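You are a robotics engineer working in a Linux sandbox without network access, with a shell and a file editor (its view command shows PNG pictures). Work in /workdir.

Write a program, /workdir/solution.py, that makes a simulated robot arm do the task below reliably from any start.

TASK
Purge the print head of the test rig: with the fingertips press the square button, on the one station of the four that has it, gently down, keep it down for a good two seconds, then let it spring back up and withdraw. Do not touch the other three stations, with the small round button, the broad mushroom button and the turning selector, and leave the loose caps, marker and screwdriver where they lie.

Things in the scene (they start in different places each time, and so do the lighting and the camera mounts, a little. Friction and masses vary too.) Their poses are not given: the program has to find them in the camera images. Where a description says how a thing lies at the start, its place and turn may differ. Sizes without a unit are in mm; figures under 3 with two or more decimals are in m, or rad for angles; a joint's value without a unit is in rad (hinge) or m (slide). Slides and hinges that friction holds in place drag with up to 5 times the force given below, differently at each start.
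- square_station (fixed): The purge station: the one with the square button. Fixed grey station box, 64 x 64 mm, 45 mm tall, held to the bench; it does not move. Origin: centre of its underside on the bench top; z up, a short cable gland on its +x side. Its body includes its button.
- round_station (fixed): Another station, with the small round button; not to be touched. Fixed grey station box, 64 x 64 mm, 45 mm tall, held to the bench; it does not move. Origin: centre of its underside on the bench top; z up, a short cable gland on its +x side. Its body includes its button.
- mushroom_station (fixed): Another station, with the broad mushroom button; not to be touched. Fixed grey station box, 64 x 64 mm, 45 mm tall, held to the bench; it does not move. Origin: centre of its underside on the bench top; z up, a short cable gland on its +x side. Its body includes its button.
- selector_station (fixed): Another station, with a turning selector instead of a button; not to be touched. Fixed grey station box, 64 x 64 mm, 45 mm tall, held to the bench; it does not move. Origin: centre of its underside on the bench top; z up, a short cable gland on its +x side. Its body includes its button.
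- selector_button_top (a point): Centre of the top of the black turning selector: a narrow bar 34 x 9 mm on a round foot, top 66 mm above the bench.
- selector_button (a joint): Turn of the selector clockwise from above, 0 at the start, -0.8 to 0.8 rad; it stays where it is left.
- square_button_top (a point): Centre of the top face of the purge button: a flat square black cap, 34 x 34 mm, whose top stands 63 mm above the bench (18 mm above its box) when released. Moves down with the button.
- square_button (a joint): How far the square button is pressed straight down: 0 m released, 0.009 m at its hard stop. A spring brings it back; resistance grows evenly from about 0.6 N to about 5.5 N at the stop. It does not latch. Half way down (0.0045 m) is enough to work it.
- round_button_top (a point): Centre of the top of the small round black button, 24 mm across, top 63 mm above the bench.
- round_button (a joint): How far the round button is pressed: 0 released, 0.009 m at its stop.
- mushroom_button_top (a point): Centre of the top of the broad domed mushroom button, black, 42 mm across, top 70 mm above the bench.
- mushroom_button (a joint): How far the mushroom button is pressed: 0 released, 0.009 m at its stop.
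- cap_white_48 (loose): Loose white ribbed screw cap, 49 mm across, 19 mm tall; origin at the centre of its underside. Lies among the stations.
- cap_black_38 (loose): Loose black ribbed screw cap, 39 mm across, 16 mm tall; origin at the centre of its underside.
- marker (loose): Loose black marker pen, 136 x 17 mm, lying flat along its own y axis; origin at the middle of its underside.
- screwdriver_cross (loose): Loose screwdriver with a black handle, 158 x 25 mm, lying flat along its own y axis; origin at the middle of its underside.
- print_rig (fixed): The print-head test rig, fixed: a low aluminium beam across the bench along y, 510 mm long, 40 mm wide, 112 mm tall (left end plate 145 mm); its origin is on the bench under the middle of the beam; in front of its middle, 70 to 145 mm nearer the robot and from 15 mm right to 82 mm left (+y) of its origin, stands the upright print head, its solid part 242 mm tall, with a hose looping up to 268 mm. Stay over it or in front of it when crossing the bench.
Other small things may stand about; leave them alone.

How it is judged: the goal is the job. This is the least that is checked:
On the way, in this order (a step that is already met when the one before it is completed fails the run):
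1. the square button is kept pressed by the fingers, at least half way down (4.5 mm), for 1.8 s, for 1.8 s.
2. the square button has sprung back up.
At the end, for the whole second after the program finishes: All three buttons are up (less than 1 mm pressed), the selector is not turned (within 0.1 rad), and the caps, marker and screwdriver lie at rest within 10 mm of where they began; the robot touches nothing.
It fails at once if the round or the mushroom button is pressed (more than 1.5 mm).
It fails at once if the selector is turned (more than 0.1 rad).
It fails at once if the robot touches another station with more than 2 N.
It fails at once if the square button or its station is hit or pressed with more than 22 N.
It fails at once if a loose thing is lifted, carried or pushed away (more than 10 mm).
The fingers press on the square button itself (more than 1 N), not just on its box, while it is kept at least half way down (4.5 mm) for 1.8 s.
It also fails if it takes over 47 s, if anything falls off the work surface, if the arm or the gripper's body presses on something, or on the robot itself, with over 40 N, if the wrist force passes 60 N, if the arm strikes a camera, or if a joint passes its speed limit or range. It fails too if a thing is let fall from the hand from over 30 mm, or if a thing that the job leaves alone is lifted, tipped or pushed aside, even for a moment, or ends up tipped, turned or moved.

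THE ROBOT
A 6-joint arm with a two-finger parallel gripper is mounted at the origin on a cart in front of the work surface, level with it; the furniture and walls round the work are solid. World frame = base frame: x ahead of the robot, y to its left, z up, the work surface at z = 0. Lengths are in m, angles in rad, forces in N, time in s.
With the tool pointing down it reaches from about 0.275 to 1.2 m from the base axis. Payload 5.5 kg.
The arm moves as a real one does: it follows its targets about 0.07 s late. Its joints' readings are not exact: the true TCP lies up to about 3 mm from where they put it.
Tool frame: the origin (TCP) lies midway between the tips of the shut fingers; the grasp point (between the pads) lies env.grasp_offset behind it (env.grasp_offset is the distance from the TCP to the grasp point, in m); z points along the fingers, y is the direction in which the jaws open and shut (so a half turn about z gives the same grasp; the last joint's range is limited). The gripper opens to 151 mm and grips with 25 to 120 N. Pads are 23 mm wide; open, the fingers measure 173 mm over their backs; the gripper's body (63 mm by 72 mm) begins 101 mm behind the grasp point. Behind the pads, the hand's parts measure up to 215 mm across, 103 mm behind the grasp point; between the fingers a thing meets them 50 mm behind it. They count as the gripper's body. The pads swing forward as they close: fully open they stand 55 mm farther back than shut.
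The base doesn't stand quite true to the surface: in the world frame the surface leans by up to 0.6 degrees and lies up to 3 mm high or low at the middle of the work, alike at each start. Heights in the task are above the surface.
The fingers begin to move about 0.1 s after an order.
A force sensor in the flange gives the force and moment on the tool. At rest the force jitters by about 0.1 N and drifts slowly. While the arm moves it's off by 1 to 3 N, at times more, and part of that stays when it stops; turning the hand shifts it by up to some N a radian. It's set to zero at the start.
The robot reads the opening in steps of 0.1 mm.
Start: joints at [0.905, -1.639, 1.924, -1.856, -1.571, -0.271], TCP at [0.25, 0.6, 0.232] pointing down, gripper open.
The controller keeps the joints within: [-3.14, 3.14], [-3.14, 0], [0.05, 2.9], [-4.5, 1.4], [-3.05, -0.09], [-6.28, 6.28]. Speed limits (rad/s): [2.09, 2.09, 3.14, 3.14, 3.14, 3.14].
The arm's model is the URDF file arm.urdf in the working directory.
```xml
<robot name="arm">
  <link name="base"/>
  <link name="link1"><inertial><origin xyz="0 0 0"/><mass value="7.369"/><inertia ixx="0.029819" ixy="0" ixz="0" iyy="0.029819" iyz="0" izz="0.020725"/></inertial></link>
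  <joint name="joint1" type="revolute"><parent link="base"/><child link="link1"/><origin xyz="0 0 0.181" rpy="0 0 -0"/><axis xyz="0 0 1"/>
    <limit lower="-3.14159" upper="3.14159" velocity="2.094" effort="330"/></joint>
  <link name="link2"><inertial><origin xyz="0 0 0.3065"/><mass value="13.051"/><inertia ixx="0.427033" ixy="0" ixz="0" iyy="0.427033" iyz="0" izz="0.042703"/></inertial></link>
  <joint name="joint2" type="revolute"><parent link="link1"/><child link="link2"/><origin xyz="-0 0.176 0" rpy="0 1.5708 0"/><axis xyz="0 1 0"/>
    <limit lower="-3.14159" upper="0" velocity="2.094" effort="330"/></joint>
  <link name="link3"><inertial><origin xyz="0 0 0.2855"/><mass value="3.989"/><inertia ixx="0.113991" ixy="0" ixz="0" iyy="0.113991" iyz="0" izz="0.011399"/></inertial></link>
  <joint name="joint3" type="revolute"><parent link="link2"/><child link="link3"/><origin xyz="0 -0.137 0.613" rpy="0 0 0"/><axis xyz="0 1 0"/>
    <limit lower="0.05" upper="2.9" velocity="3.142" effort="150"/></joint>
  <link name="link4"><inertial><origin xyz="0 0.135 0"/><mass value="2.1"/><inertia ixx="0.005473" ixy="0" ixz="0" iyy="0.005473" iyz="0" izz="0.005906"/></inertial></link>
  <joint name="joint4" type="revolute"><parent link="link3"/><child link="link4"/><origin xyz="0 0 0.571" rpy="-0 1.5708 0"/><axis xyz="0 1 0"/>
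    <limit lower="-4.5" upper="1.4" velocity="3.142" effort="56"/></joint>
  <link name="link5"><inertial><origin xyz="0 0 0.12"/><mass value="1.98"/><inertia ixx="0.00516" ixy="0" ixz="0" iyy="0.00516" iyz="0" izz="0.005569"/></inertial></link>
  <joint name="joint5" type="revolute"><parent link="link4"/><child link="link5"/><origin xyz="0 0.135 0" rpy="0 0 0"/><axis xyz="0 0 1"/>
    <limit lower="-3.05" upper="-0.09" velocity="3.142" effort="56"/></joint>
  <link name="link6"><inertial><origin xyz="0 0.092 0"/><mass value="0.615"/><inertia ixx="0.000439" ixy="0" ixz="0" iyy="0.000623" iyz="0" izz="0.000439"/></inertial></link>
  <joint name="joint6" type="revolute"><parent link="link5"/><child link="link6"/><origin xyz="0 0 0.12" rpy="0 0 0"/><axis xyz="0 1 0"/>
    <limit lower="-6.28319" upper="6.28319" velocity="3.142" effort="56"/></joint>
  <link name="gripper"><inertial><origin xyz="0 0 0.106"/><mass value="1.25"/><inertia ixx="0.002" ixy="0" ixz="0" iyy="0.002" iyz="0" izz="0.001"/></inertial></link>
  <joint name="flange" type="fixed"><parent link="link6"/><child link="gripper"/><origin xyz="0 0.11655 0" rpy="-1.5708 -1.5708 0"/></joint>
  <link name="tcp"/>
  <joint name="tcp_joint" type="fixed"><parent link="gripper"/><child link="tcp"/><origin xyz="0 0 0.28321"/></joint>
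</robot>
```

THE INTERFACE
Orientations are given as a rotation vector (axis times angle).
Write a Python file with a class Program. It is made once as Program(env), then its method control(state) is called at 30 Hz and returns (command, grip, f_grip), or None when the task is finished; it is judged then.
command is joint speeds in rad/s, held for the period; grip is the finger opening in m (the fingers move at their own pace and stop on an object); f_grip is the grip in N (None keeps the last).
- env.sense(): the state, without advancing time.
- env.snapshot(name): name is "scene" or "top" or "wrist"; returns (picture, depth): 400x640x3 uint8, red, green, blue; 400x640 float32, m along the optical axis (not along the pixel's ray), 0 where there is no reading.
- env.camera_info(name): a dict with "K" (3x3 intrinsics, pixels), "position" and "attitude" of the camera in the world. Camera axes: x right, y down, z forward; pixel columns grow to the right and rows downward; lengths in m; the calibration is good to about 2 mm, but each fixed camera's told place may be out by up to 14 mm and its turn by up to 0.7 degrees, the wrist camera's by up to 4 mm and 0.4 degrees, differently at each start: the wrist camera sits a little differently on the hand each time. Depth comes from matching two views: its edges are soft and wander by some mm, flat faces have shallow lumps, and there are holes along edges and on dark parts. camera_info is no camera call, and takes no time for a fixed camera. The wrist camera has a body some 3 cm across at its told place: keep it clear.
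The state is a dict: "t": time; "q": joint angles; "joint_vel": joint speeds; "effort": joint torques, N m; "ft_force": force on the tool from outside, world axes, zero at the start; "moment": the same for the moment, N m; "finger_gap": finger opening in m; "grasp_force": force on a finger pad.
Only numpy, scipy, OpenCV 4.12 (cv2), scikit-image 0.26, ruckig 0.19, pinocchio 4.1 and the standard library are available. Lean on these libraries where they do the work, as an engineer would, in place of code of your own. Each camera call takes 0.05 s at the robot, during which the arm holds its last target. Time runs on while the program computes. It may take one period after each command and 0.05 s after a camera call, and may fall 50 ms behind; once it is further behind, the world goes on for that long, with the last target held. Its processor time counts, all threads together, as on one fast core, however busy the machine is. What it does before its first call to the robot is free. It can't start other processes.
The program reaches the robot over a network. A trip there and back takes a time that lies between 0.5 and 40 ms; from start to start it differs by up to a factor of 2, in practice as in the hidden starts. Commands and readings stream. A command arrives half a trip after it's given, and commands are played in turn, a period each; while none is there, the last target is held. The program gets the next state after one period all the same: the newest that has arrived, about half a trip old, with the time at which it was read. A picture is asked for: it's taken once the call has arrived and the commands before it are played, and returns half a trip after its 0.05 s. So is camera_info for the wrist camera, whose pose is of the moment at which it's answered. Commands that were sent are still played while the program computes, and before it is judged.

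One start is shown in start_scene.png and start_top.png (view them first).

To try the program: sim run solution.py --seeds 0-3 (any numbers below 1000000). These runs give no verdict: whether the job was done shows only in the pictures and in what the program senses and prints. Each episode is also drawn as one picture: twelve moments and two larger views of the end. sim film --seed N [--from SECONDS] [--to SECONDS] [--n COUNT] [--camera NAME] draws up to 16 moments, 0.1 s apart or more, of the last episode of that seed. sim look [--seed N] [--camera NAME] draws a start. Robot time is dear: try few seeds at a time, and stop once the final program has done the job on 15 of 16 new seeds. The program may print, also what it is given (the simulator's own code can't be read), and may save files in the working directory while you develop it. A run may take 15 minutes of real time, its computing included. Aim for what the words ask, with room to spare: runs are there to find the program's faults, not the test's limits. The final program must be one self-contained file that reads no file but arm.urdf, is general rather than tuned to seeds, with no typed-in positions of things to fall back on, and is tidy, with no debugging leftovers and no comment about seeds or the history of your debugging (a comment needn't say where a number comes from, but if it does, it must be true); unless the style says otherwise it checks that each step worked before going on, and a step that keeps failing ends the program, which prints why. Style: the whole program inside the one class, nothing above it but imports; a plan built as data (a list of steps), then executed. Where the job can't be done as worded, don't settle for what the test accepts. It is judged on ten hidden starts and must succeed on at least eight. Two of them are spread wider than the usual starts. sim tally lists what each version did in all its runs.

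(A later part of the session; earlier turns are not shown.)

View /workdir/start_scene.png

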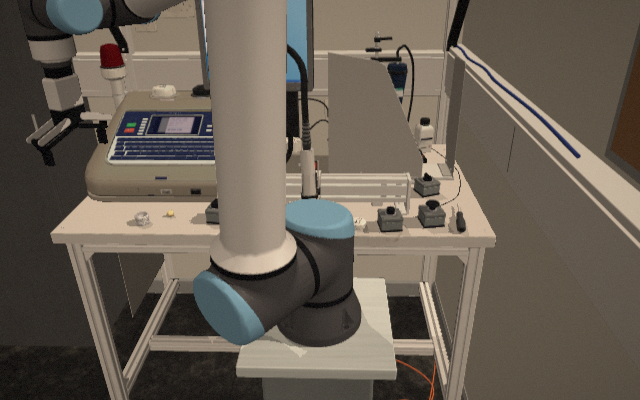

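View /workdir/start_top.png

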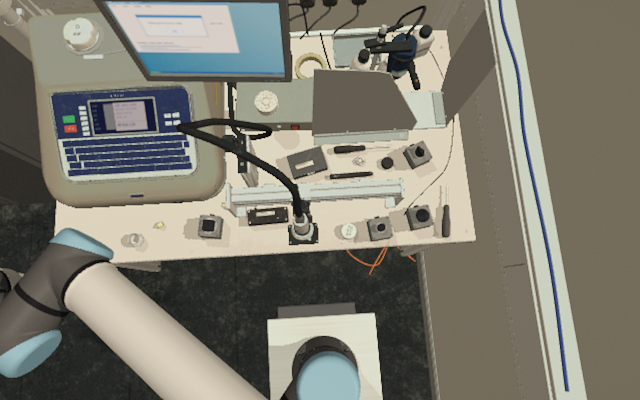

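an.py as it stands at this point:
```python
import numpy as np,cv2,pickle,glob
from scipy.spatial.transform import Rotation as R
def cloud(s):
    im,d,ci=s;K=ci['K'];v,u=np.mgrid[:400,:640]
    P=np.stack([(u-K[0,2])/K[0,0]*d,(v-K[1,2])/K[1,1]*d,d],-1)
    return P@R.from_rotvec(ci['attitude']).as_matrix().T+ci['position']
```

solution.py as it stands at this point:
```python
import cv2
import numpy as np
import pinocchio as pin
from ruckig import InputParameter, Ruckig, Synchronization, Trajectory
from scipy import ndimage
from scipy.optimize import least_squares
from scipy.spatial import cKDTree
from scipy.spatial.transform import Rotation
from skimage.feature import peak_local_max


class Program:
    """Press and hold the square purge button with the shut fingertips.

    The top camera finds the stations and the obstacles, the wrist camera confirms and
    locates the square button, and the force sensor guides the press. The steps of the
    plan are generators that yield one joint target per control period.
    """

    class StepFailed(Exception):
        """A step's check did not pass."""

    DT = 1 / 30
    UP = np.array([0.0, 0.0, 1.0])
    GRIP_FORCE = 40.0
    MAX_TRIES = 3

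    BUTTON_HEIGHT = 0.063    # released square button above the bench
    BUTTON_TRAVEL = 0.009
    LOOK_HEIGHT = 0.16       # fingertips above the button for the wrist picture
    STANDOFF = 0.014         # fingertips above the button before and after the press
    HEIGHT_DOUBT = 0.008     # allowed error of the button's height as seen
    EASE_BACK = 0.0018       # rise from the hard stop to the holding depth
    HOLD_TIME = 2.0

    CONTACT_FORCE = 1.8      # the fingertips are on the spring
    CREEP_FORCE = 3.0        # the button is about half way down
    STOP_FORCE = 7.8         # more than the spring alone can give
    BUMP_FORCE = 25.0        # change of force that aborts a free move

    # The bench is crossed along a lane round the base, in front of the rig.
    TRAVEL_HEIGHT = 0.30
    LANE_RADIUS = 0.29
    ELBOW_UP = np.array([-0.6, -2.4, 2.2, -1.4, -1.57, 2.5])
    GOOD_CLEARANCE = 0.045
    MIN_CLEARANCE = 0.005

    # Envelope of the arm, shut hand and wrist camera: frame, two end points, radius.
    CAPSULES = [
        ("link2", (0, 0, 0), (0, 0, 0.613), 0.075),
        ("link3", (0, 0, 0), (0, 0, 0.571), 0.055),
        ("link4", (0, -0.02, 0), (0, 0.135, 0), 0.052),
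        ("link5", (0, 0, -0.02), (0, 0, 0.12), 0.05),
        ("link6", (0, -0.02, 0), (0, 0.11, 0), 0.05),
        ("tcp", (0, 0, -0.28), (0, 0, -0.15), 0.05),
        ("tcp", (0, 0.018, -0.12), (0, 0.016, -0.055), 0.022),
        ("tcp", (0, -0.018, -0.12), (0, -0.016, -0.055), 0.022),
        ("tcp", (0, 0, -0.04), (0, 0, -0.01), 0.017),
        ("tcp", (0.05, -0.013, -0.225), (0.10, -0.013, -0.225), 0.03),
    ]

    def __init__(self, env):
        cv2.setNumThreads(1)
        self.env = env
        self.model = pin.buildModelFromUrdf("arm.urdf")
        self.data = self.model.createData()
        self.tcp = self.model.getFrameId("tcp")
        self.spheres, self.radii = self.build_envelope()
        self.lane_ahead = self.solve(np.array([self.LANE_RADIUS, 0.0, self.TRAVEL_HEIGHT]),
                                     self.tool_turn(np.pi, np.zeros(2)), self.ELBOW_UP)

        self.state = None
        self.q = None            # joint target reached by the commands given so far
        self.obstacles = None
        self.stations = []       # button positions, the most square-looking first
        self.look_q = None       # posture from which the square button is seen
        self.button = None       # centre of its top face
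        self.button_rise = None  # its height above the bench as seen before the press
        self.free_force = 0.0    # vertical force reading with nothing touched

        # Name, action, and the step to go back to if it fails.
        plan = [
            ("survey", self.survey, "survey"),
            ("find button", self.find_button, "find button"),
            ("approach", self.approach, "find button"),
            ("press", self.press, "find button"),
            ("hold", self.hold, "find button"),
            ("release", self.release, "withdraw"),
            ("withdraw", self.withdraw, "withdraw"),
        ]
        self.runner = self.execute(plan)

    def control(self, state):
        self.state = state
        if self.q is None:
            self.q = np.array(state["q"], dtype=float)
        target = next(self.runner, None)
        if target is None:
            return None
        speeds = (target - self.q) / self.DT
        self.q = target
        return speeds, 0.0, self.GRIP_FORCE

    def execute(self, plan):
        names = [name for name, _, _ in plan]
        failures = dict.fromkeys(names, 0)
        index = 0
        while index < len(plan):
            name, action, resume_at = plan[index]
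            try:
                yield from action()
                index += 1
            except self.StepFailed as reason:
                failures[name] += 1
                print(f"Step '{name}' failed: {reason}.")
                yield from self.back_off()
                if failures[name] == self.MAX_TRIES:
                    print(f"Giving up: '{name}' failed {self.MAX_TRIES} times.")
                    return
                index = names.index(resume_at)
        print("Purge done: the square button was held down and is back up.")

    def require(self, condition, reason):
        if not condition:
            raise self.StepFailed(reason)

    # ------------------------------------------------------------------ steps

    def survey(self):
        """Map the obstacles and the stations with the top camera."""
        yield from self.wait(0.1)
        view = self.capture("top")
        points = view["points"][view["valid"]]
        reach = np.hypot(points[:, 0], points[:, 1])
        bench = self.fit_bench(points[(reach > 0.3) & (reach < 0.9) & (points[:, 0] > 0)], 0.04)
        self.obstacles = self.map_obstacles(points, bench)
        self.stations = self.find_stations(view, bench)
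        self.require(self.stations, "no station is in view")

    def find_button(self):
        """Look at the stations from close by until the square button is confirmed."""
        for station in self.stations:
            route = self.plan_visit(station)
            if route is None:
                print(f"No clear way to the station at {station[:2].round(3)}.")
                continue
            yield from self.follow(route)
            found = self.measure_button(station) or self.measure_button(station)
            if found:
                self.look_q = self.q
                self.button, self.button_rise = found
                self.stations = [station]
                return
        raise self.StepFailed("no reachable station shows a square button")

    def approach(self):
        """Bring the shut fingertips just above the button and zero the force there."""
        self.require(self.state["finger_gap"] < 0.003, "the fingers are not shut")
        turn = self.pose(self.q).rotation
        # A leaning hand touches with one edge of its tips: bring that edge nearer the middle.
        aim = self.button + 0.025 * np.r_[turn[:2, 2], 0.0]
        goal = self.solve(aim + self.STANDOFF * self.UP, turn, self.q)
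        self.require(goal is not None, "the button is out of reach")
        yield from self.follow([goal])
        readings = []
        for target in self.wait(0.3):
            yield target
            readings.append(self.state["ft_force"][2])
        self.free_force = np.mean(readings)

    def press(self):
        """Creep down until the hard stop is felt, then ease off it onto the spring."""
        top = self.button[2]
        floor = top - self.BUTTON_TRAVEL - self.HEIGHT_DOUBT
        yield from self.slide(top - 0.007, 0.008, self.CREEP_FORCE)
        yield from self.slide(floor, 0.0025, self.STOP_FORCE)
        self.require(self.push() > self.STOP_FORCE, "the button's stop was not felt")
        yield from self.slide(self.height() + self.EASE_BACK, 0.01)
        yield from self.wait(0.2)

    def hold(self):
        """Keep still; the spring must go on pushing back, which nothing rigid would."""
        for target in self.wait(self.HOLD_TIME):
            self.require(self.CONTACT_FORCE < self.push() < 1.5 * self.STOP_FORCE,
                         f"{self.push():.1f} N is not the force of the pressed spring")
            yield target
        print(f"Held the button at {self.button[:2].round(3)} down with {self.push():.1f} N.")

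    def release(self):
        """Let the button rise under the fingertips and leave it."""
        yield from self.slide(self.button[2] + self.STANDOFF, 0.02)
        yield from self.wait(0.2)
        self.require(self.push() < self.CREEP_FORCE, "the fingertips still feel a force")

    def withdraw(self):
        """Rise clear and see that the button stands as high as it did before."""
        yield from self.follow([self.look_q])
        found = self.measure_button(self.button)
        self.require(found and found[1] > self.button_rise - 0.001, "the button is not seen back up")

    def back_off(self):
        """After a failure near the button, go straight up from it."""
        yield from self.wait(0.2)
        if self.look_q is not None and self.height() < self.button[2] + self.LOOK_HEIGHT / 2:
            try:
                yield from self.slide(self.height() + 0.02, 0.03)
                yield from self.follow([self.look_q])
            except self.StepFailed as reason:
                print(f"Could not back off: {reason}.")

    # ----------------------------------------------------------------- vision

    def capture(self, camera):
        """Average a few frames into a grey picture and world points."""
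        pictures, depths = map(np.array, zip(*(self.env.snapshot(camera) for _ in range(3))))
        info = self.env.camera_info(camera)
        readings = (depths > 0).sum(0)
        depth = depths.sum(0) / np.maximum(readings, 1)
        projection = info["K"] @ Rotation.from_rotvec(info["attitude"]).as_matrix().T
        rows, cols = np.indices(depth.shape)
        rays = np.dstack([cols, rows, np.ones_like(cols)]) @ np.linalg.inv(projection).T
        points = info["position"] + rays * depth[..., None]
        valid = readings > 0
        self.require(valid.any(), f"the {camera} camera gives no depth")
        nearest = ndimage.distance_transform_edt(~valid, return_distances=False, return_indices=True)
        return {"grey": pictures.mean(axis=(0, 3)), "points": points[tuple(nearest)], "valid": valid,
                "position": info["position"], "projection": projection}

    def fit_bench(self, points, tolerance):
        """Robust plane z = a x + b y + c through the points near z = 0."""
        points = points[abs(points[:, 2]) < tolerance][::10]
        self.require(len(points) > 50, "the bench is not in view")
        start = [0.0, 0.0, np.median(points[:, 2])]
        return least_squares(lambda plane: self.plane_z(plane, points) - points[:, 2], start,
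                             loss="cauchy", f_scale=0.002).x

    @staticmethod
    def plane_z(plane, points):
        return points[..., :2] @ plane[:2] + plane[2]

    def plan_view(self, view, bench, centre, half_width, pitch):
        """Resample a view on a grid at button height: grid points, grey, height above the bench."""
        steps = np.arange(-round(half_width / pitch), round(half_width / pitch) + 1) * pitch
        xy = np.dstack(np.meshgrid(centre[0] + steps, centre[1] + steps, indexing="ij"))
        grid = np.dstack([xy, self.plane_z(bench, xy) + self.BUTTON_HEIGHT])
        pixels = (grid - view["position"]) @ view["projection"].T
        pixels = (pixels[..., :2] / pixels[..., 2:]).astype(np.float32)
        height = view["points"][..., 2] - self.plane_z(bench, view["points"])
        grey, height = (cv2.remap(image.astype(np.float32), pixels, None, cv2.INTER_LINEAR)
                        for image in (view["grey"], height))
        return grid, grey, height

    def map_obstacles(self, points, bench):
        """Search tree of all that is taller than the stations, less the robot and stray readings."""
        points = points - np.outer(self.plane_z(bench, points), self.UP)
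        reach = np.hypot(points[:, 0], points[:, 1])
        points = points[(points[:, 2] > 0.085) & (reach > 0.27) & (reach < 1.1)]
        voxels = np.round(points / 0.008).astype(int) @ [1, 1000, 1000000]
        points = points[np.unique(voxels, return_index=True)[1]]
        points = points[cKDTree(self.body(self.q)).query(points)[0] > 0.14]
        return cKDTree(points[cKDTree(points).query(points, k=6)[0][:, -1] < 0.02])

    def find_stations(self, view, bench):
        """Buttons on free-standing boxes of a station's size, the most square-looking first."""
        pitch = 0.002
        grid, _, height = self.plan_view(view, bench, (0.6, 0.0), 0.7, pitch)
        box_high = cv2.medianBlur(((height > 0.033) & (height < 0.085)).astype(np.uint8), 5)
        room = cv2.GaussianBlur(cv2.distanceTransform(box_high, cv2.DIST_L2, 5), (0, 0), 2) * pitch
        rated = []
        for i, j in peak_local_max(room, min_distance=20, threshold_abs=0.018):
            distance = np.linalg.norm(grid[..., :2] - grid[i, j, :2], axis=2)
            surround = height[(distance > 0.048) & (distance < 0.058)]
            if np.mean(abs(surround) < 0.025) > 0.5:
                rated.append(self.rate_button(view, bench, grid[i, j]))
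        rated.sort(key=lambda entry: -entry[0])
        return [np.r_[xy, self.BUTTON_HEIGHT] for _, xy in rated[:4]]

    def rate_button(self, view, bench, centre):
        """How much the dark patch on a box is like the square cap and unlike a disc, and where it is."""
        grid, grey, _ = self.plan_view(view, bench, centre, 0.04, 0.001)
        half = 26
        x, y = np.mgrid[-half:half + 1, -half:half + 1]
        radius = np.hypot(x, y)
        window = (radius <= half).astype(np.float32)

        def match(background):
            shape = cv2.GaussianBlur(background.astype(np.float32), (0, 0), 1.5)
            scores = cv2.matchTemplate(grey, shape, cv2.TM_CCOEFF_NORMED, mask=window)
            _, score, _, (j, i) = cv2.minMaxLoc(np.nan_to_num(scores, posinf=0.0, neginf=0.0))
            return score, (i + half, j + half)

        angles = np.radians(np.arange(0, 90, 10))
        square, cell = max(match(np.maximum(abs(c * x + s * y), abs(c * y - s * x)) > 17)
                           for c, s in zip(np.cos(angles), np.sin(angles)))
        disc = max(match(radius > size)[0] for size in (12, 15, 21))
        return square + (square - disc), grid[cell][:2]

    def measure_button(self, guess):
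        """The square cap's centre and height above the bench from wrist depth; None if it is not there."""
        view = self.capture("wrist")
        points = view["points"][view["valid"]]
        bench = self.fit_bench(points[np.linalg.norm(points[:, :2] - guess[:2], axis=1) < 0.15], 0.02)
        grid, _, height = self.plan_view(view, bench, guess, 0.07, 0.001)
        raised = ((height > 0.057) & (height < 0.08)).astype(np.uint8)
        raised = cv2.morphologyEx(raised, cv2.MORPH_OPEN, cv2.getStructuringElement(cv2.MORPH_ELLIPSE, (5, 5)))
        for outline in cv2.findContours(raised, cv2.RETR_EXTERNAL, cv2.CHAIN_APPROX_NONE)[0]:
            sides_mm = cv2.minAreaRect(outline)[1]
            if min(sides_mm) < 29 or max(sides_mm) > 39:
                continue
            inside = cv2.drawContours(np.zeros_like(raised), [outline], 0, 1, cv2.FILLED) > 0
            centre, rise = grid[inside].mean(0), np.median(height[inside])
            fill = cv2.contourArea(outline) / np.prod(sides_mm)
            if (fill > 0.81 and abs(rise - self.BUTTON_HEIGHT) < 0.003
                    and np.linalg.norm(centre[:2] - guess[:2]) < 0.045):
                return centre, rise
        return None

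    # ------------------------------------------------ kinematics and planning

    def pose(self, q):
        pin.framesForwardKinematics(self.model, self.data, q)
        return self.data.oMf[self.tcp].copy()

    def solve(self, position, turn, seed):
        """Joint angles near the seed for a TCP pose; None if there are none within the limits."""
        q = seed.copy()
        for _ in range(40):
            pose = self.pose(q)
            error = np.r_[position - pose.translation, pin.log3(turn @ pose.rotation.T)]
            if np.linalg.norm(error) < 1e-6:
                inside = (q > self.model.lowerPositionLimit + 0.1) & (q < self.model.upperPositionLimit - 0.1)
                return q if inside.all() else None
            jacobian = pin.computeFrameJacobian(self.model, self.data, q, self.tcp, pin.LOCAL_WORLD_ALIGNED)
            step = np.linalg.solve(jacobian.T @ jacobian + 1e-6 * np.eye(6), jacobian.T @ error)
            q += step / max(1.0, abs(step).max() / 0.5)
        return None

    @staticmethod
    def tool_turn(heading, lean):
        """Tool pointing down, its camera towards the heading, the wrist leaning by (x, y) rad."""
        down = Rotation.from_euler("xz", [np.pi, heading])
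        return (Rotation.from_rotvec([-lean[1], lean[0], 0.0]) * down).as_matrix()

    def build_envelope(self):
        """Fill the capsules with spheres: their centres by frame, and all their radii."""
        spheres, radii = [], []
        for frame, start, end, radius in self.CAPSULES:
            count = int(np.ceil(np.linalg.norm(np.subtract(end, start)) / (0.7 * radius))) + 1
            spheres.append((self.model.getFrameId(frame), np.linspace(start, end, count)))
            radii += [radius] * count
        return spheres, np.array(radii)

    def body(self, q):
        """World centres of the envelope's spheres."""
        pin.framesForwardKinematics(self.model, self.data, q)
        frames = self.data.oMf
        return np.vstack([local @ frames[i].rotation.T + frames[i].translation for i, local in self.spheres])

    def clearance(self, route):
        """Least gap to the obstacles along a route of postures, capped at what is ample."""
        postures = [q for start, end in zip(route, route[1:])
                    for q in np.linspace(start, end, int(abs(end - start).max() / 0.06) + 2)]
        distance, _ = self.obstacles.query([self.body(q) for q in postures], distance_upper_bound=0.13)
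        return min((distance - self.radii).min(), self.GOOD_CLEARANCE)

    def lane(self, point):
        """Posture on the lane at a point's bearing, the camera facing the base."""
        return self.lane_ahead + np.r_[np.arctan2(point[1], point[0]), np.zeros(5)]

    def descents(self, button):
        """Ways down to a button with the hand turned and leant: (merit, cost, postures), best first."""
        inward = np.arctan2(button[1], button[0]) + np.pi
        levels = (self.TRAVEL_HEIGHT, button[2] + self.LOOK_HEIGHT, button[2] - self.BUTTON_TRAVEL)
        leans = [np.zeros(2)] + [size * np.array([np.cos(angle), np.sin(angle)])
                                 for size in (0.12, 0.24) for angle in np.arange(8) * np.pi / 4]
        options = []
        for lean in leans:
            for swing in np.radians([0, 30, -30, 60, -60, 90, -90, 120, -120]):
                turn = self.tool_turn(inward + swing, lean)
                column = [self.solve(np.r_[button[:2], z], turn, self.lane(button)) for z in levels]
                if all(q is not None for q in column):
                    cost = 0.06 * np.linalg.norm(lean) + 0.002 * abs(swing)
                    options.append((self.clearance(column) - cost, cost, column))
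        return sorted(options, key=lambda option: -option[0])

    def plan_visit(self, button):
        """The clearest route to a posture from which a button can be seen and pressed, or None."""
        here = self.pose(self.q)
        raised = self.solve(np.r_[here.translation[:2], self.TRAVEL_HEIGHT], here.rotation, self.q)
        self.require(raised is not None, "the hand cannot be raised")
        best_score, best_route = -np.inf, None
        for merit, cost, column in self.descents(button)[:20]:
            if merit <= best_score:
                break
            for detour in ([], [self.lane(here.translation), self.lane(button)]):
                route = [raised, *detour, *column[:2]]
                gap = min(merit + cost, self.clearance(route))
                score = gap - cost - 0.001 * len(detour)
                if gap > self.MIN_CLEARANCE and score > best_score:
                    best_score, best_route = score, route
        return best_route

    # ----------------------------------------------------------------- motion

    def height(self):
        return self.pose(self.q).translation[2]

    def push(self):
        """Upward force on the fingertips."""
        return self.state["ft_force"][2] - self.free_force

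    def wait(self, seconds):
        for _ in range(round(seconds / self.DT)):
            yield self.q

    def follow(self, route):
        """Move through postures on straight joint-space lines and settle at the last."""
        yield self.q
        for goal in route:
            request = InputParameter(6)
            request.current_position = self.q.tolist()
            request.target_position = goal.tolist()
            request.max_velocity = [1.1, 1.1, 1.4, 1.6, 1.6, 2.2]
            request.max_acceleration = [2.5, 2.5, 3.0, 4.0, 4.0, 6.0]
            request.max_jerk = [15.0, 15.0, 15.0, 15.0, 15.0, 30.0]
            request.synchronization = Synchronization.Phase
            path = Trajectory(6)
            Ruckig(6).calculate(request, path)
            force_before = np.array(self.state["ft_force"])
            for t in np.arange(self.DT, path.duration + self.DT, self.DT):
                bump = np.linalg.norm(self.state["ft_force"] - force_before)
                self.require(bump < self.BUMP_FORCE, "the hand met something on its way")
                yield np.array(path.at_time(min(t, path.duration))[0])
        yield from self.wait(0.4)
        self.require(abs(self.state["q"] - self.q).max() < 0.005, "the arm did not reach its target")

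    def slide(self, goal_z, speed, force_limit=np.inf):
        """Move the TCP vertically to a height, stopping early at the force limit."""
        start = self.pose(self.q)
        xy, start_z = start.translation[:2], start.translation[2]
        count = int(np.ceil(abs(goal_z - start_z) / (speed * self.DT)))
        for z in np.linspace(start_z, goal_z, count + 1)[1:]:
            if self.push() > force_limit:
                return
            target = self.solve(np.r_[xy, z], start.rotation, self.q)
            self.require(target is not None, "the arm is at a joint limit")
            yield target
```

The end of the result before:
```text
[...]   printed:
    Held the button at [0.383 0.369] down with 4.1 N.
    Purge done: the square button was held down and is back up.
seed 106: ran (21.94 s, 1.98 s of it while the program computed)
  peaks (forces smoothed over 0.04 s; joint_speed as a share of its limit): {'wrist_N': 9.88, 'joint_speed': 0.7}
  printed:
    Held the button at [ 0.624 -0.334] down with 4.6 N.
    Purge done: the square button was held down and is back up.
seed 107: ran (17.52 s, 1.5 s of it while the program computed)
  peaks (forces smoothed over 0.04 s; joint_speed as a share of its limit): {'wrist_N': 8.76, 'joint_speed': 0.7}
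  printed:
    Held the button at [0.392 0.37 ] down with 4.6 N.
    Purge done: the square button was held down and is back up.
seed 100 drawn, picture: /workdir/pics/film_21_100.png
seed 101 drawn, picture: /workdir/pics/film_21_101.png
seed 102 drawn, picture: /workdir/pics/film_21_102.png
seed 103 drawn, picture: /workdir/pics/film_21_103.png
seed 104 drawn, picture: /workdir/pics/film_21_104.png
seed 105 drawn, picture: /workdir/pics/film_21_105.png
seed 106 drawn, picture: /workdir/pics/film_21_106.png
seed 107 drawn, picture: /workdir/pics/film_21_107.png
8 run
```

```bash
cd /workdir; cat > grab.py <<'E'
import pickle,time
class Program:
    def __init__(s,env): s.env=env
    def control(s,st):
        pickle.dump(([s.env.snapshot('top') for _ in range(3)],s.env.camera_info('top'),st['q']),open(f'/workdir/data/g{time.time_ns()}.pkl','wb'))
E
sim run grab.py --seeds 101 >/dev/null; cat > t5.py <<'E'
from an import *
from solution import Program
np.set_printoptions(precision=3,suppress=True)
def load(f):
    D=pickle.load(open(f,'rb'))
    if 'data/p' in f: D=([D['top'][:2]]*3,D['top'][2],D['st']['q'])
    if 'data/v' in f: D=(D[0][0][1],D[0][0][2],D[0][0][3])
    it=iter(D[0])
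    class E:
        def snapshot(s,n): return next(it)
        def camera_info(s,n): return D[1]
    c=Program(E());c.q=D[2];list(c.survey());return c,D
if __name__=='__main__':
  out=[]
  for f in sorted(glob.glob('data/[gv]*.pkl')):
    c,D=load(f);P=c.obstacles.data
    im=np.zeros((600,640,3),'u1');P=P[np.argsort(P[:,2])]
    col=cv2.applyColorMap((np.clip(P[:,2]/.9,0,1)*255).astype('u1')[None],cv2.COLORMAP_TURBO)[0]
    for p,k in zip(P,col): cv2.circle(im,(int((1-p[1])/.0025),int((1.1-p[0])/.0025)),1,k.tolist(),-1)
    for p,r in zip(c.body(c.q),c.radii): cv2.circle(im,(int((1-p[1])/.0025),int((1.1-p[0])/.0025)),int(r/.0025),(90,90,90),1)
    out.append(np.vstack([D[0][0][0][...,::-1],im]))
    print(f,c.stations,D[1]['position'])
    print(P[(P[:,0]<.36)&(P[:,1]>-.4)])
  cv2.imwrite('m.png',np.hstack(out))
E
python3 t5.py
```

View /workdir/m.png

```text
data/g1799216991207769572.pkl [array([ 0.528, -0.32 ,  0.063]), array([0.423, 0.346, 0.063]), array([ 0.635, -0.335,  0.063]), array([ 0.399, -0.158,  0.063])] [0.218 0.049 1.379]
[]
data/v1799215924921469171.pkl [array([ 0.43 , -0.181,  0.063]), array([ 0.629, -0.341,  0.063]), array([0.439, 0.341, 0.063]), array([ 0.411, -0.3  ,  0.063])] [0.242 0.026 1.36 ]
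[]
data/v1799215980083077652.pkl [array([ 0.608, -0.339,  0.063]), array([0.41 , 0.404, 0.063]), array([ 0.408, -0.142,  0.063]), array([ 0.385, -0.359,  0.063])] [0.221 0.05  1.364]
[]
```

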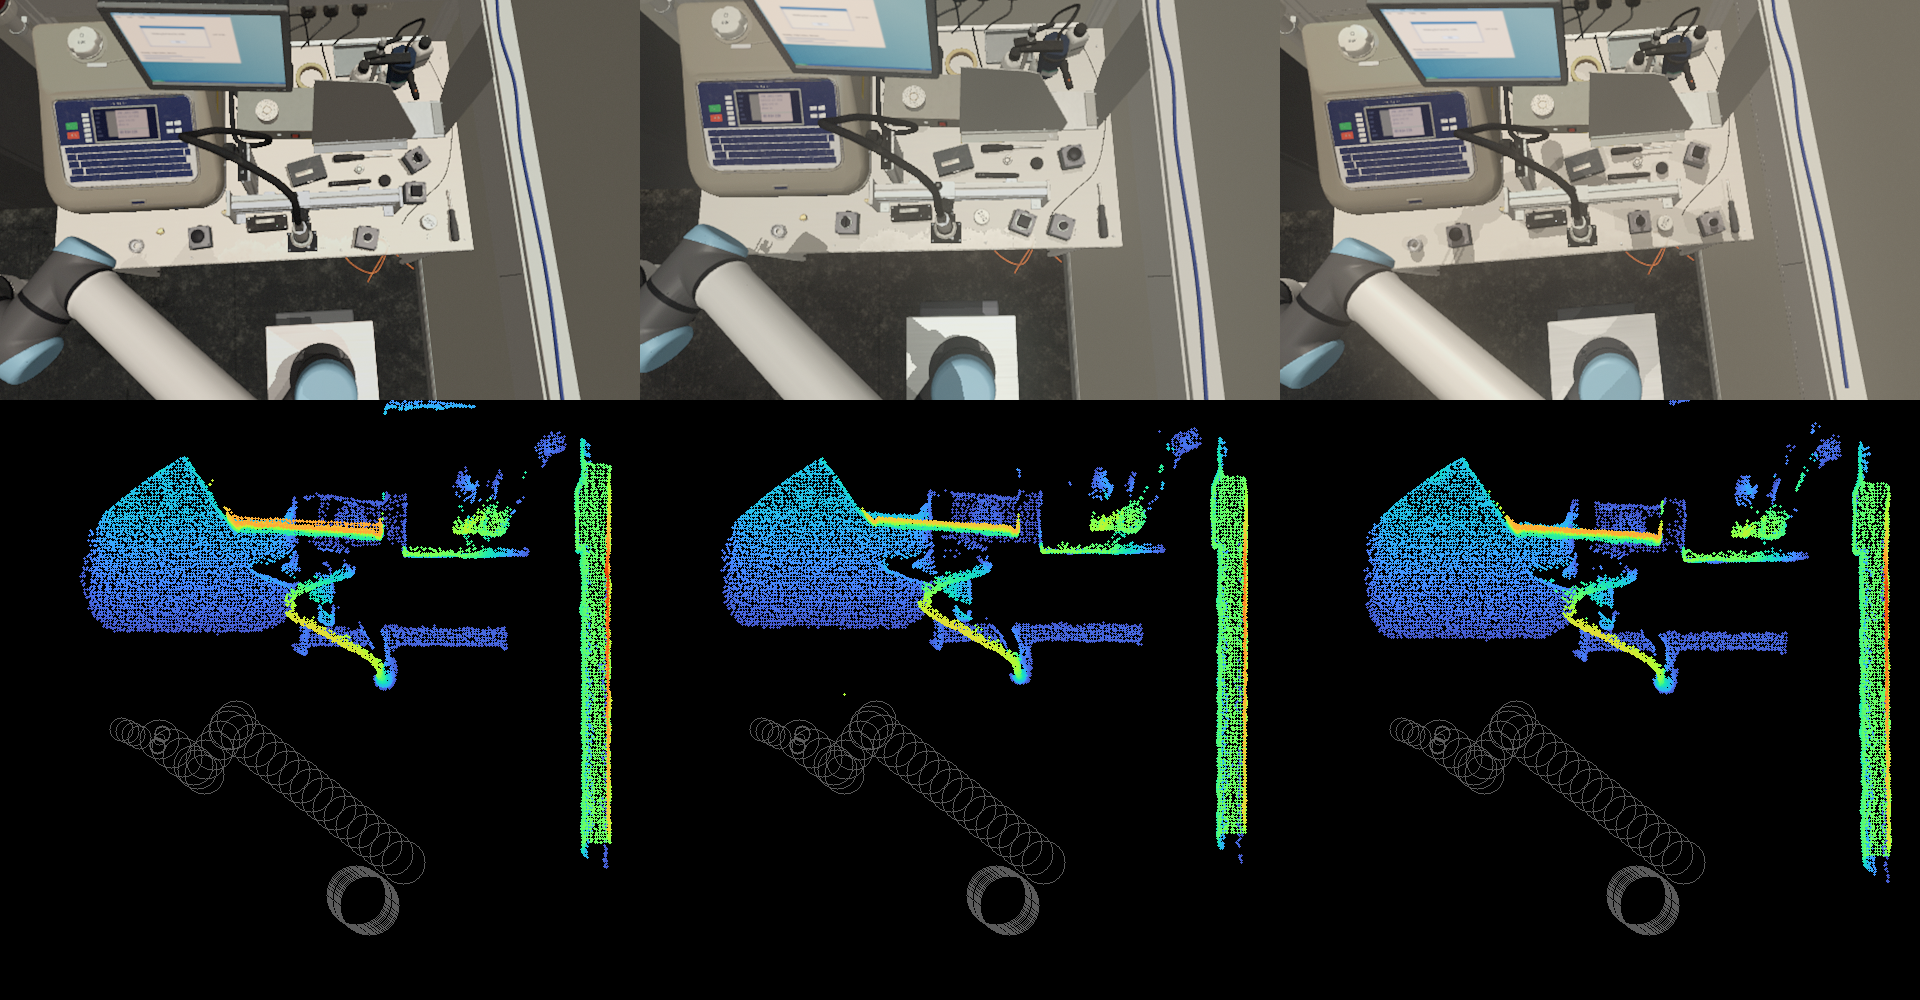

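```bash
cd /workdir; sed 's/^class Program:/class Base:/' solution.py > grab.py; cat >> grab.py <<'E'
import pickle,time
class Program(Base):
    def execute(s,plan):
        for k in range(4):
            yield from s.wait(.1)
            pickle.dump(([s.env.snapshot('top') for _ in range(3)],s.env.camera_info('top'),s.q),open(f'/workdir/data/g{time.time_ns()}.pkl','wb'))
E
sim run grab.py --seeds 101 >/dev/null; cat > t6.py <<'E'
from t5 import *
for f in sorted(glob.glob('data/[gvp]*.pkl')):
    c,D=load(f);P=c.obstacles.data
    r=c.plan_visit(c.stations[0])
    print(f[:12],len(P),'ghosts',P[(P[:,0]<.42)&(P[:,1]>.2)].tolist()[:3] , r and round(c.clearance(r),3), 'lane',round(c.clearance([c.q,c.lane([.25,.6]),c.lane([.4,-.4])]),3))
E
python3 t6.py
```

```text
data/g179921 22310 ghosts [] 0.045 lane 0.045
data/g179921 22391 ghosts [] 0.045 lane 0.045
data/g179921 22457 ghosts [] 0.045 lane 0.045
data/g179921 22466 ghosts [] 0.045 lane 0.045
data/g179921 22384 ghosts [] 0.045 lane 0.045
data/p179921 24093 ghosts [] 0.045 lane 0.045
data/p179921 22193 ghosts [] 0.045 lane 0.045
data/p179921 23322 ghosts [] 0.045 lane 0.045
data/v179921 20615 ghosts [[0.36466673031991165, 0.4894713053239246, 0.46758329761895084]] 0.045 lane 0.032
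data/v179921 22756 ghosts [] 0.045 lane 0.045
```

```bash
cd /workdir; sed 's/^class Program:/class Base:/' solution.py > grab.py; cat >> grab.py <<'E'
import pickle,time
class Program(Base):
    def find_button(s):
        P=s.obstacles.data
        print(len(P),P[(P[:,0]<.42)&(P[:,1]>.15)].round(3), s.plan_visit(s.stations[0]) is not None)
        yield None
E
sim run grab.py --seeds 101; cat > t7.py <<'E'
from t5 import *
from scipy.spatial import cKDTree
orig=Program.map_obstacles
def spy(s,points,bench):
    p=points-np.outer(s.plane_z(bench,points),s.UP);r=np.hypot(p[:,0],p[:,1]);p=p[(p[:,2]>.085)&(r>.27)&(r<1.1)]
    p=p[np.unique(np.round(p/.008).astype(int)@[1,1000,1000000],return_index=True)[1]]
    p=p[cKDTree(s.body(s.q)).query(p)[0]>.14];d=cKDTree(p).query(p,k=6)[0][:,-1]
    k=((p[:,0]<.42)&(p[:,1]>.15))|((p[:,0]<.33)&(p[:,1]>-.4));o=np.argsort(d[k])[:2]
    print(k.sum(),d[k][o],p[k][o].round(2).tolist())
    return orig(s,points,bench)
Program.map_obstacles=spy
for f in sorted(glob.glob('data/[gvp]*.pkl')): load(f)
E
python3 t7.py
```

```text
seed 101: ran (3.23 s, 1.68 s of it while the program computed)
  peaks (forces smoothed over 0.04 s; joint_speed as a share of its limit): {'wrist_N': 0.24, 'joint_speed': 0.0}
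  printed:
    22391 [] True
seed 101 drawn, picture: /workdir/pics/film_24_101.png
1 run
128 [0.027 0.028] [[0.29, 0.42, 0.47], [0.22, 0.33, 0.48]]
166 [0.02  0.021] [[0.35, 0.45, 0.49], [0.16, 0.45, 0.46]]
135 [0.027 0.029] [[0.35, 0.46, 0.47], [0.36, 0.49, 0.42]]
136 [0.021 0.024] [[0.2, 0.42, 0.15], [0.24, 0.36, 0.48]]
115 [0.026 0.027] [[0.08, 0.65, 0.38], [0.22, 0.34, 0.48]]
33 [0.054 0.059] [[0.3, 0.41, 0.49], [0.3, 0.43, 0.46]]
49 [0.034 0.036] [[0.39, 0.66, 0.11], [0.39, 0.65, 0.14]]
27 [0.051 0.078] [[0.38, 0.5, 0.48], [0.38, 0.49, 0.45]]
145 [0.019 0.022] [[0.36, 0.49, 0.47], [0.37, 0.49, 0.47]]
127 [0.03  0.033] [[0.1, 0.52, 0.24], [0.09, 0.36, 0.5]]
```

```bash
cd /workdir; python3 - <<'E'
s=open('solution.py').read()
s=s.replace("self.map_obstacles(points, bench)","self.map_obstacles(points, bench, view[\"position\"])")
s=s.replace('''        self.require(self.stations, "no station is in view")
''','''        self.require(self.stations, "no station is in view")
        crossing = [self.q, self.lane(self.pose(self.q).translation), self.lane(self.stations[0])]
        self.require(self.clearance(crossing) > self.MIN_CLEARANCE, "the lane in front of the rig looks blocked")
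''')
s=s.replace("def map_obstacles(self, points, bench):","def map_obstacles(self, points, bench, eye):")
s=s.replace('''        points = points[cKDTree(self.body(self.q)).query(points)[0] > 0.14]
''','''        robot = self.body(self.q)
        points = points[cKDTree(robot).query(points)[0] > 0.14]
        # Soft depth edges hang false points below the arm's outline: drop the rays that graze it.
        rays = (points - eye) / np.linalg.norm(points - eye, axis=1, keepdims=True)
        miss_squared = np.sum((robot - eye) ** 2, axis=1) - (rays @ (robot - eye).T) ** 2
        points = points[(miss_squared > (self.radii + 0.045) ** 2).all(1)]
''')
open('solution.py','w').write(s)
E
cat > t7.py <<'E'
from t5 import *
import solution
src=open('solution.py').read().replace("[:, -1] < 0.02]","[:, -1] < 9]");ns={};exec(src,ns)
import t5;t5.Program=ns['Program']
for f in sorted(glob.glob('data/[gvp]*.pkl')):
    c,D=load(f);p=c.obstacles.data
    k=((p[:,0]<.42)&(p[:,1]>.15))|((p[:,0]<.33)&(p[:,1]>-.4));print(len(p),k.sum(),p[k][:4].round(2).tolist())
E
echo "ghosts left even with the density filter off:"; python3 t7.py; python3 t6.py; python3 t5.py >/dev/null
```

View /workdir/m.png

```text
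ghosts left even with the density filter off:
23082 0 []
23249 0 []
23405 0 []
23328 0 []
23241 0 []
24616 0 []
22739 0 []
23817 0 []
21521 0 []
23638 0 []
data/g179921 22296 ghosts [] 0.045 lane 0.045
data/g179921 22379 ghosts [] 0.045 lane 0.045
data/g179921 22439 ghosts [] 0.045 lane 0.045
data/g179921 22453 ghosts [] 0.045 lane 0.045
data/g179921 22371 ghosts [] 0.045 lane 0.045
data/p179921 24093 ghosts [] 0.045 lane 0.045
data/p179921 22172 ghosts [] 0.045 lane 0.045
data/p179921 23322 ghosts [] 0.045 lane 0.045
data/v179921 20614 ghosts [] 0.045 lane 0.045
data/v179921 22690 ghosts [] 0.045 lane 0.045
```

```text
read_image /workdir/m.png failed: ret.returncode=1, ret.stderr=b'convert: the picture is 4480x1000 pixels; each side may be at most 4096\n'
```

```bash
cd /workdir; sim run solution.py --seeds 101 | grep -v drawn; sim run solution.py --seeds 200-207
```

```text
seed 101: ran (20.98 s, 1.46 s of it while the program computed)
  peaks (forces smoothed over 0.04 s; joint_speed as a share of its limit): {'wrist_N': 10.52, 'joint_speed': 0.7}
  printed:
    Held the button at [ 0.524 -0.318] down with 4.1 N.
    Purge done: the square button was held down and is back up.
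1 run
seed 200: ran (17.57 s, 1.28 s of it while the program computed)
  peaks (forces smoothed over 0.04 s; joint_speed as a share of its limit): {'wrist_N': 8.56, 'joint_speed': 0.7}
  printed:
    Held the button at [0.392 0.397] down with 5.5 N.
    Purge done: the square button was held down and is back up.
seed 201: ran (21.15 s, 1.86 s of it while the program computed)
  peaks (forces smoothed over 0.04 s; joint_speed as a share of its limit): {'wrist_N': 9.94, 'joint_speed': 0.7}
  printed:
    Held the button at [ 0.432 -0.332] down with 4.7 N.
    Purge done: the square button was held down and is back up.
seed 202: ran (20.39 s, 1.3 s of it while the program computed)
  peaks (forces smoothed over 0.04 s; joint_speed as a share of its limit): {'wrist_N': 9.75, 'joint_speed': 0.7}
  printed:
    Held the button at [ 0.415 -0.094] down with 5.0 N.
    Purge done: the square button was held down and is back up.
seed 203: ran (20.83 s, 1.84 s of it while the program computed)
  peaks (forces smoothed over 0.04 s; joint_speed as a share of its limit): {'wrist_N': 9.27, 'joint_speed': 0.7}
  printed:
    Held the button at [ 0.597 -0.328] down with 4.7 N.
    Purge done: the square button was held down and is back up.
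seed 204: ran (21.26 s, 1.6 s of it while the program computed)
  peaks (forces smoothed over 0.04 s; joint_speed as a share of its limit): {'wrist_N': 8.51, 'joint_speed': 0.7}
  printed:
    Held the button at [ 0.591 -0.32 ] down with 4.9 N.
    Purge done: the square button was held down and is back up.
seed 205: ran (21.52 s, 1.53 s of it while the program computed)
  peaks (forces smoothed over 0.04 s; joint_speed as a share of its limit): {'wrist_N': 9.62, 'joint_speed': 0.7}
  printed:
    Held the button at [ 0.62  -0.343] down with 4.6 N.
    Purge done: the square button was held down and is back up.
seed 206: ran (20.63 s, 1.64 s of it while the program computed)
  peaks (forces smoothed over 0.04 s; joint_speed as a share of its limit): {'wrist_N': 10.19, 'joint_speed': 0.7}
  printed:
    Held the button at [ 0.402 -0.196] down with 4.3 N.
    Purge done: the square button was held down and is back up.
seed 207: ran (21.2 s, 1.68 s of it while the program computed)
  peaks (forces smoothed over 0.04 s; joint_speed as a share of its limit): {'wrist_N': 9.71, 'joint_speed': 0.7}
  printed:
    Held the button at [ 0.434 -0.335] down with 5.2 N.
    Purge done: the square button was held down and is back up.
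seed 200 drawn, picture: /workdir/pics/film_33_200.png
seed 201 drawn, picture: /workdir/pics/film_33_201.png
seed 202 drawn, picture: /workdir/pics/film_33_202.png
seed 203 drawn, picture: /workdir/pics/film_33_203.png
seed 204 drawn, picture: /workdir/pics/film_33_204.png
seed 205 drawn, picture: /workdir/pics/film_33_205.png
seed 206 drawn, picture: /workdir/pics/film_33_206.png
seed 207 drawn, picture: /workdir/pics/film_33_207.png
8 run
```

```bash
cd /workdir; sim run solution.py --seeds 208-215 | grep -v drawn; sim tally; python3 -c "
import cv2,glob,numpy as np
I=[cv2.imread(sorted(glob.glob(f'pics/film_*_{s}.png'))[-1])[675:,:600] for s in range(200,216)]
I=[cv2.resize(i,(480,360)) for i in I]
cv2.imwrite('m.png',np.vstack([np.hstack(I[i:i+4]) for i in range(0,16,4)]))"
```

View /workdir/m.png

```text
seed 208: ran (21.69 s, 1.8 s of it while the program computed)
  peaks (forces smoothed over 0.04 s; joint_speed as a share of its limit): {'wrist_N': 10.47, 'joint_speed': 0.7}
  printed:
    Held the button at [ 0.634 -0.325] down with 4.7 N.
    Purge done: the square button was held down and is back up.
seed 209: ran (21.68 s, 1.82 s of it while the program computed)
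  peaks (forces smoothed over 0.04 s; joint_speed as a share of its limit): {'wrist_N': 10.17, 'joint_speed': 0.7}
  printed:
    Held the button at [ 0.56  -0.348] down with 3.9 N.
    Purge done: the square button was held down and is back up.
seed 210: ran (22.92 s, 3.23 s of it while the program computed)
  peaks (forces smoothed over 0.04 s; joint_speed as a share of its limit): {'wrist_N': 9.37, 'joint_speed': 0.7}
  printed:
    Held the button at [ 0.588 -0.315] down with 4.9 N.
    Purge done: the square button was held down and is back up.
seed 211: ran (20.87 s, 1.45 s of it while the program computed)
  peaks (forces smoothed over 0.04 s; joint_speed as a share of its limit): {'wrist_N': 8.74, 'joint_speed': 0.7}
  printed:
    Held the button at [ 0.452 -0.347] down with 4.8 N.
    Purge done: the square button was held down and is back up.
seed 212: ran (20.4 s, 1.11 s of it while the program computed)
  peaks (forces smoothed over 0.04 s; joint_speed as a share of its limit): {'wrist_N': 8.68, 'joint_speed': 0.7}
  printed:
    Held the button at [ 0.423 -0.079] down with 4.6 N.
    Purge done: the square button was held down and is back up.
seed 213: ran (20.31 s, 1.15 s of it while the program computed)
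  peaks (forces smoothed over 0.04 s; joint_speed as a share of its limit): {'wrist_N': 10.13, 'joint_speed': 0.7}
  printed:
    Held the button at [ 0.554 -0.351] down with 3.6 N.
    Purge done: the square button was held down and is back up.
seed 214: ran (17.97 s, 1.88 s of it while the program computed)
  peaks (forces smoothed over 0.04 s; joint_speed as a share of its limit): {'wrist_N': 11.18, 'joint_speed': 0.7}
  printed:
    Held the button at [0.409 0.414] down with 3.6 N.
    Purge done: the square button was held down and is back up.
seed 215: ran (20.95 s, 1.29 s of it while the program computed)
  peaks (forces smoothed over 0.04 s; joint_speed as a share of its limit): {'wrist_N': 8.48, 'joint_speed': 0.7}
  printed:
    Held the button at [ 0.423 -0.364] down with 5.2 N.
    Purge done: the square button was held down and is back up.
8 run
version 1, probe.py: 3 runs, on seeds 0-2; peak wrist force 0 N, highest fall 0 mm, largest shift of a thing to be left alone 0 mm
version 2, probe2.py: 2 runs, on seeds 13,25; peak wrist force 4 N, highest fall 0 mm, largest shift of a thing to be left alone 0 mm
version 3, probe3.py: 2 runs, on seeds 0,20; peak wrist force 13 N, highest fall 0 mm, largest shift of a thing to be left alone 0 mm
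version 4, dev.py: 4 runs, on seeds 0,17,23,26; peak wrist force 10 N, highest fall 0 mm, largest shift of a thing to be left alone 0 mm
version 5, stress.py: 2 runs, on seeds 2,15; peak wrist force 9 N, highest fall 0 mm, largest shift of a thing to be left alone 0 mm
version 6, solution.py: 8 runs, on seeds 100-107; peak wrist force 10 N, highest fall 0 mm, largest shift of a thing to be left alone 0 mm
version 7, grab.py: 1 runs, on seeds 101; peak wrist force 0 N, highest fall 0 mm, largest shift of a thing to be left alone 0 mm
version 8, grab.py: 1 runs, on seeds 101; peak wrist force 0 N, highest fall 0 mm, largest shift of a thing to be left alone 0 mm
version 9, grab.py: 1 runs, on seeds 101; peak wrist force 0 N, highest fall 0 mm, largest shift of a thing to be left alone 0 mm
version 10, solution.py as it stands: 17 runs, on seeds 101,200-215; peak wrist force 11 N, highest fall 0 mm, largest shift of a thing to be left alone 0 mm
```

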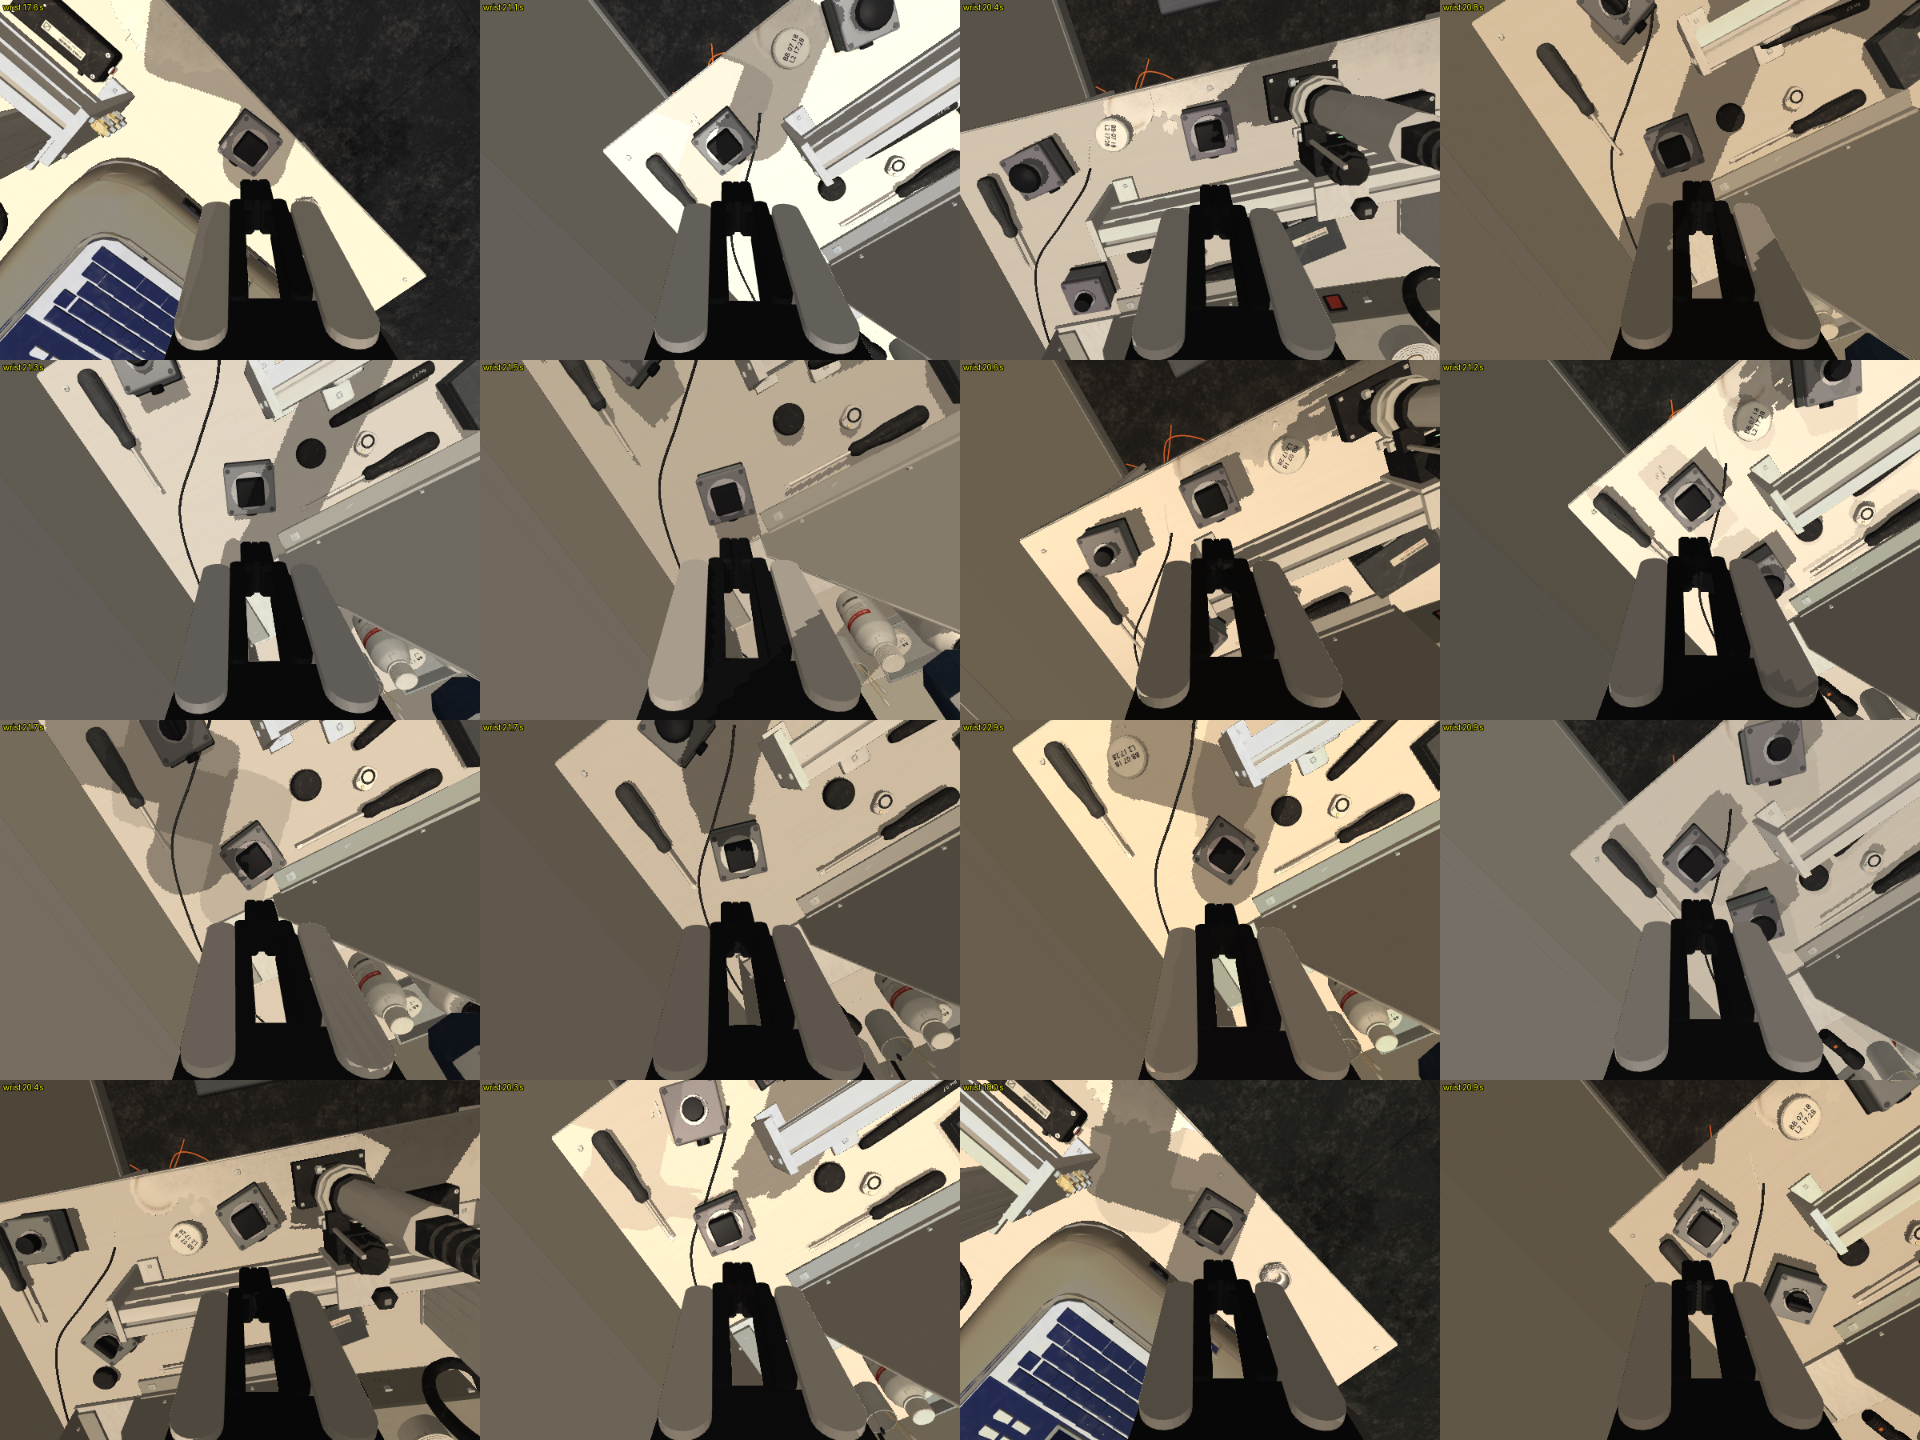

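```bash
cd /workdir; rm -rf data __pycache__ an.py core*.py vis.py probe*.py t[0-9].py dev.py stress.py grab.py mkdev.sh l.txt m.png h.png w.png; ls; grep -n -i "seed\|debug" solution.py; python3 -m py_compile solution.py && rm -rf __pycache__
```

```text
arm.urdf
pics
solution.py
start_scene.png
start_top.png
331:    def solve(self, position, turn, seed):
332:        """Joint angles near the seed for a TCP pose; None if there are none within the limits."""
333:        q = seed.copy()
```

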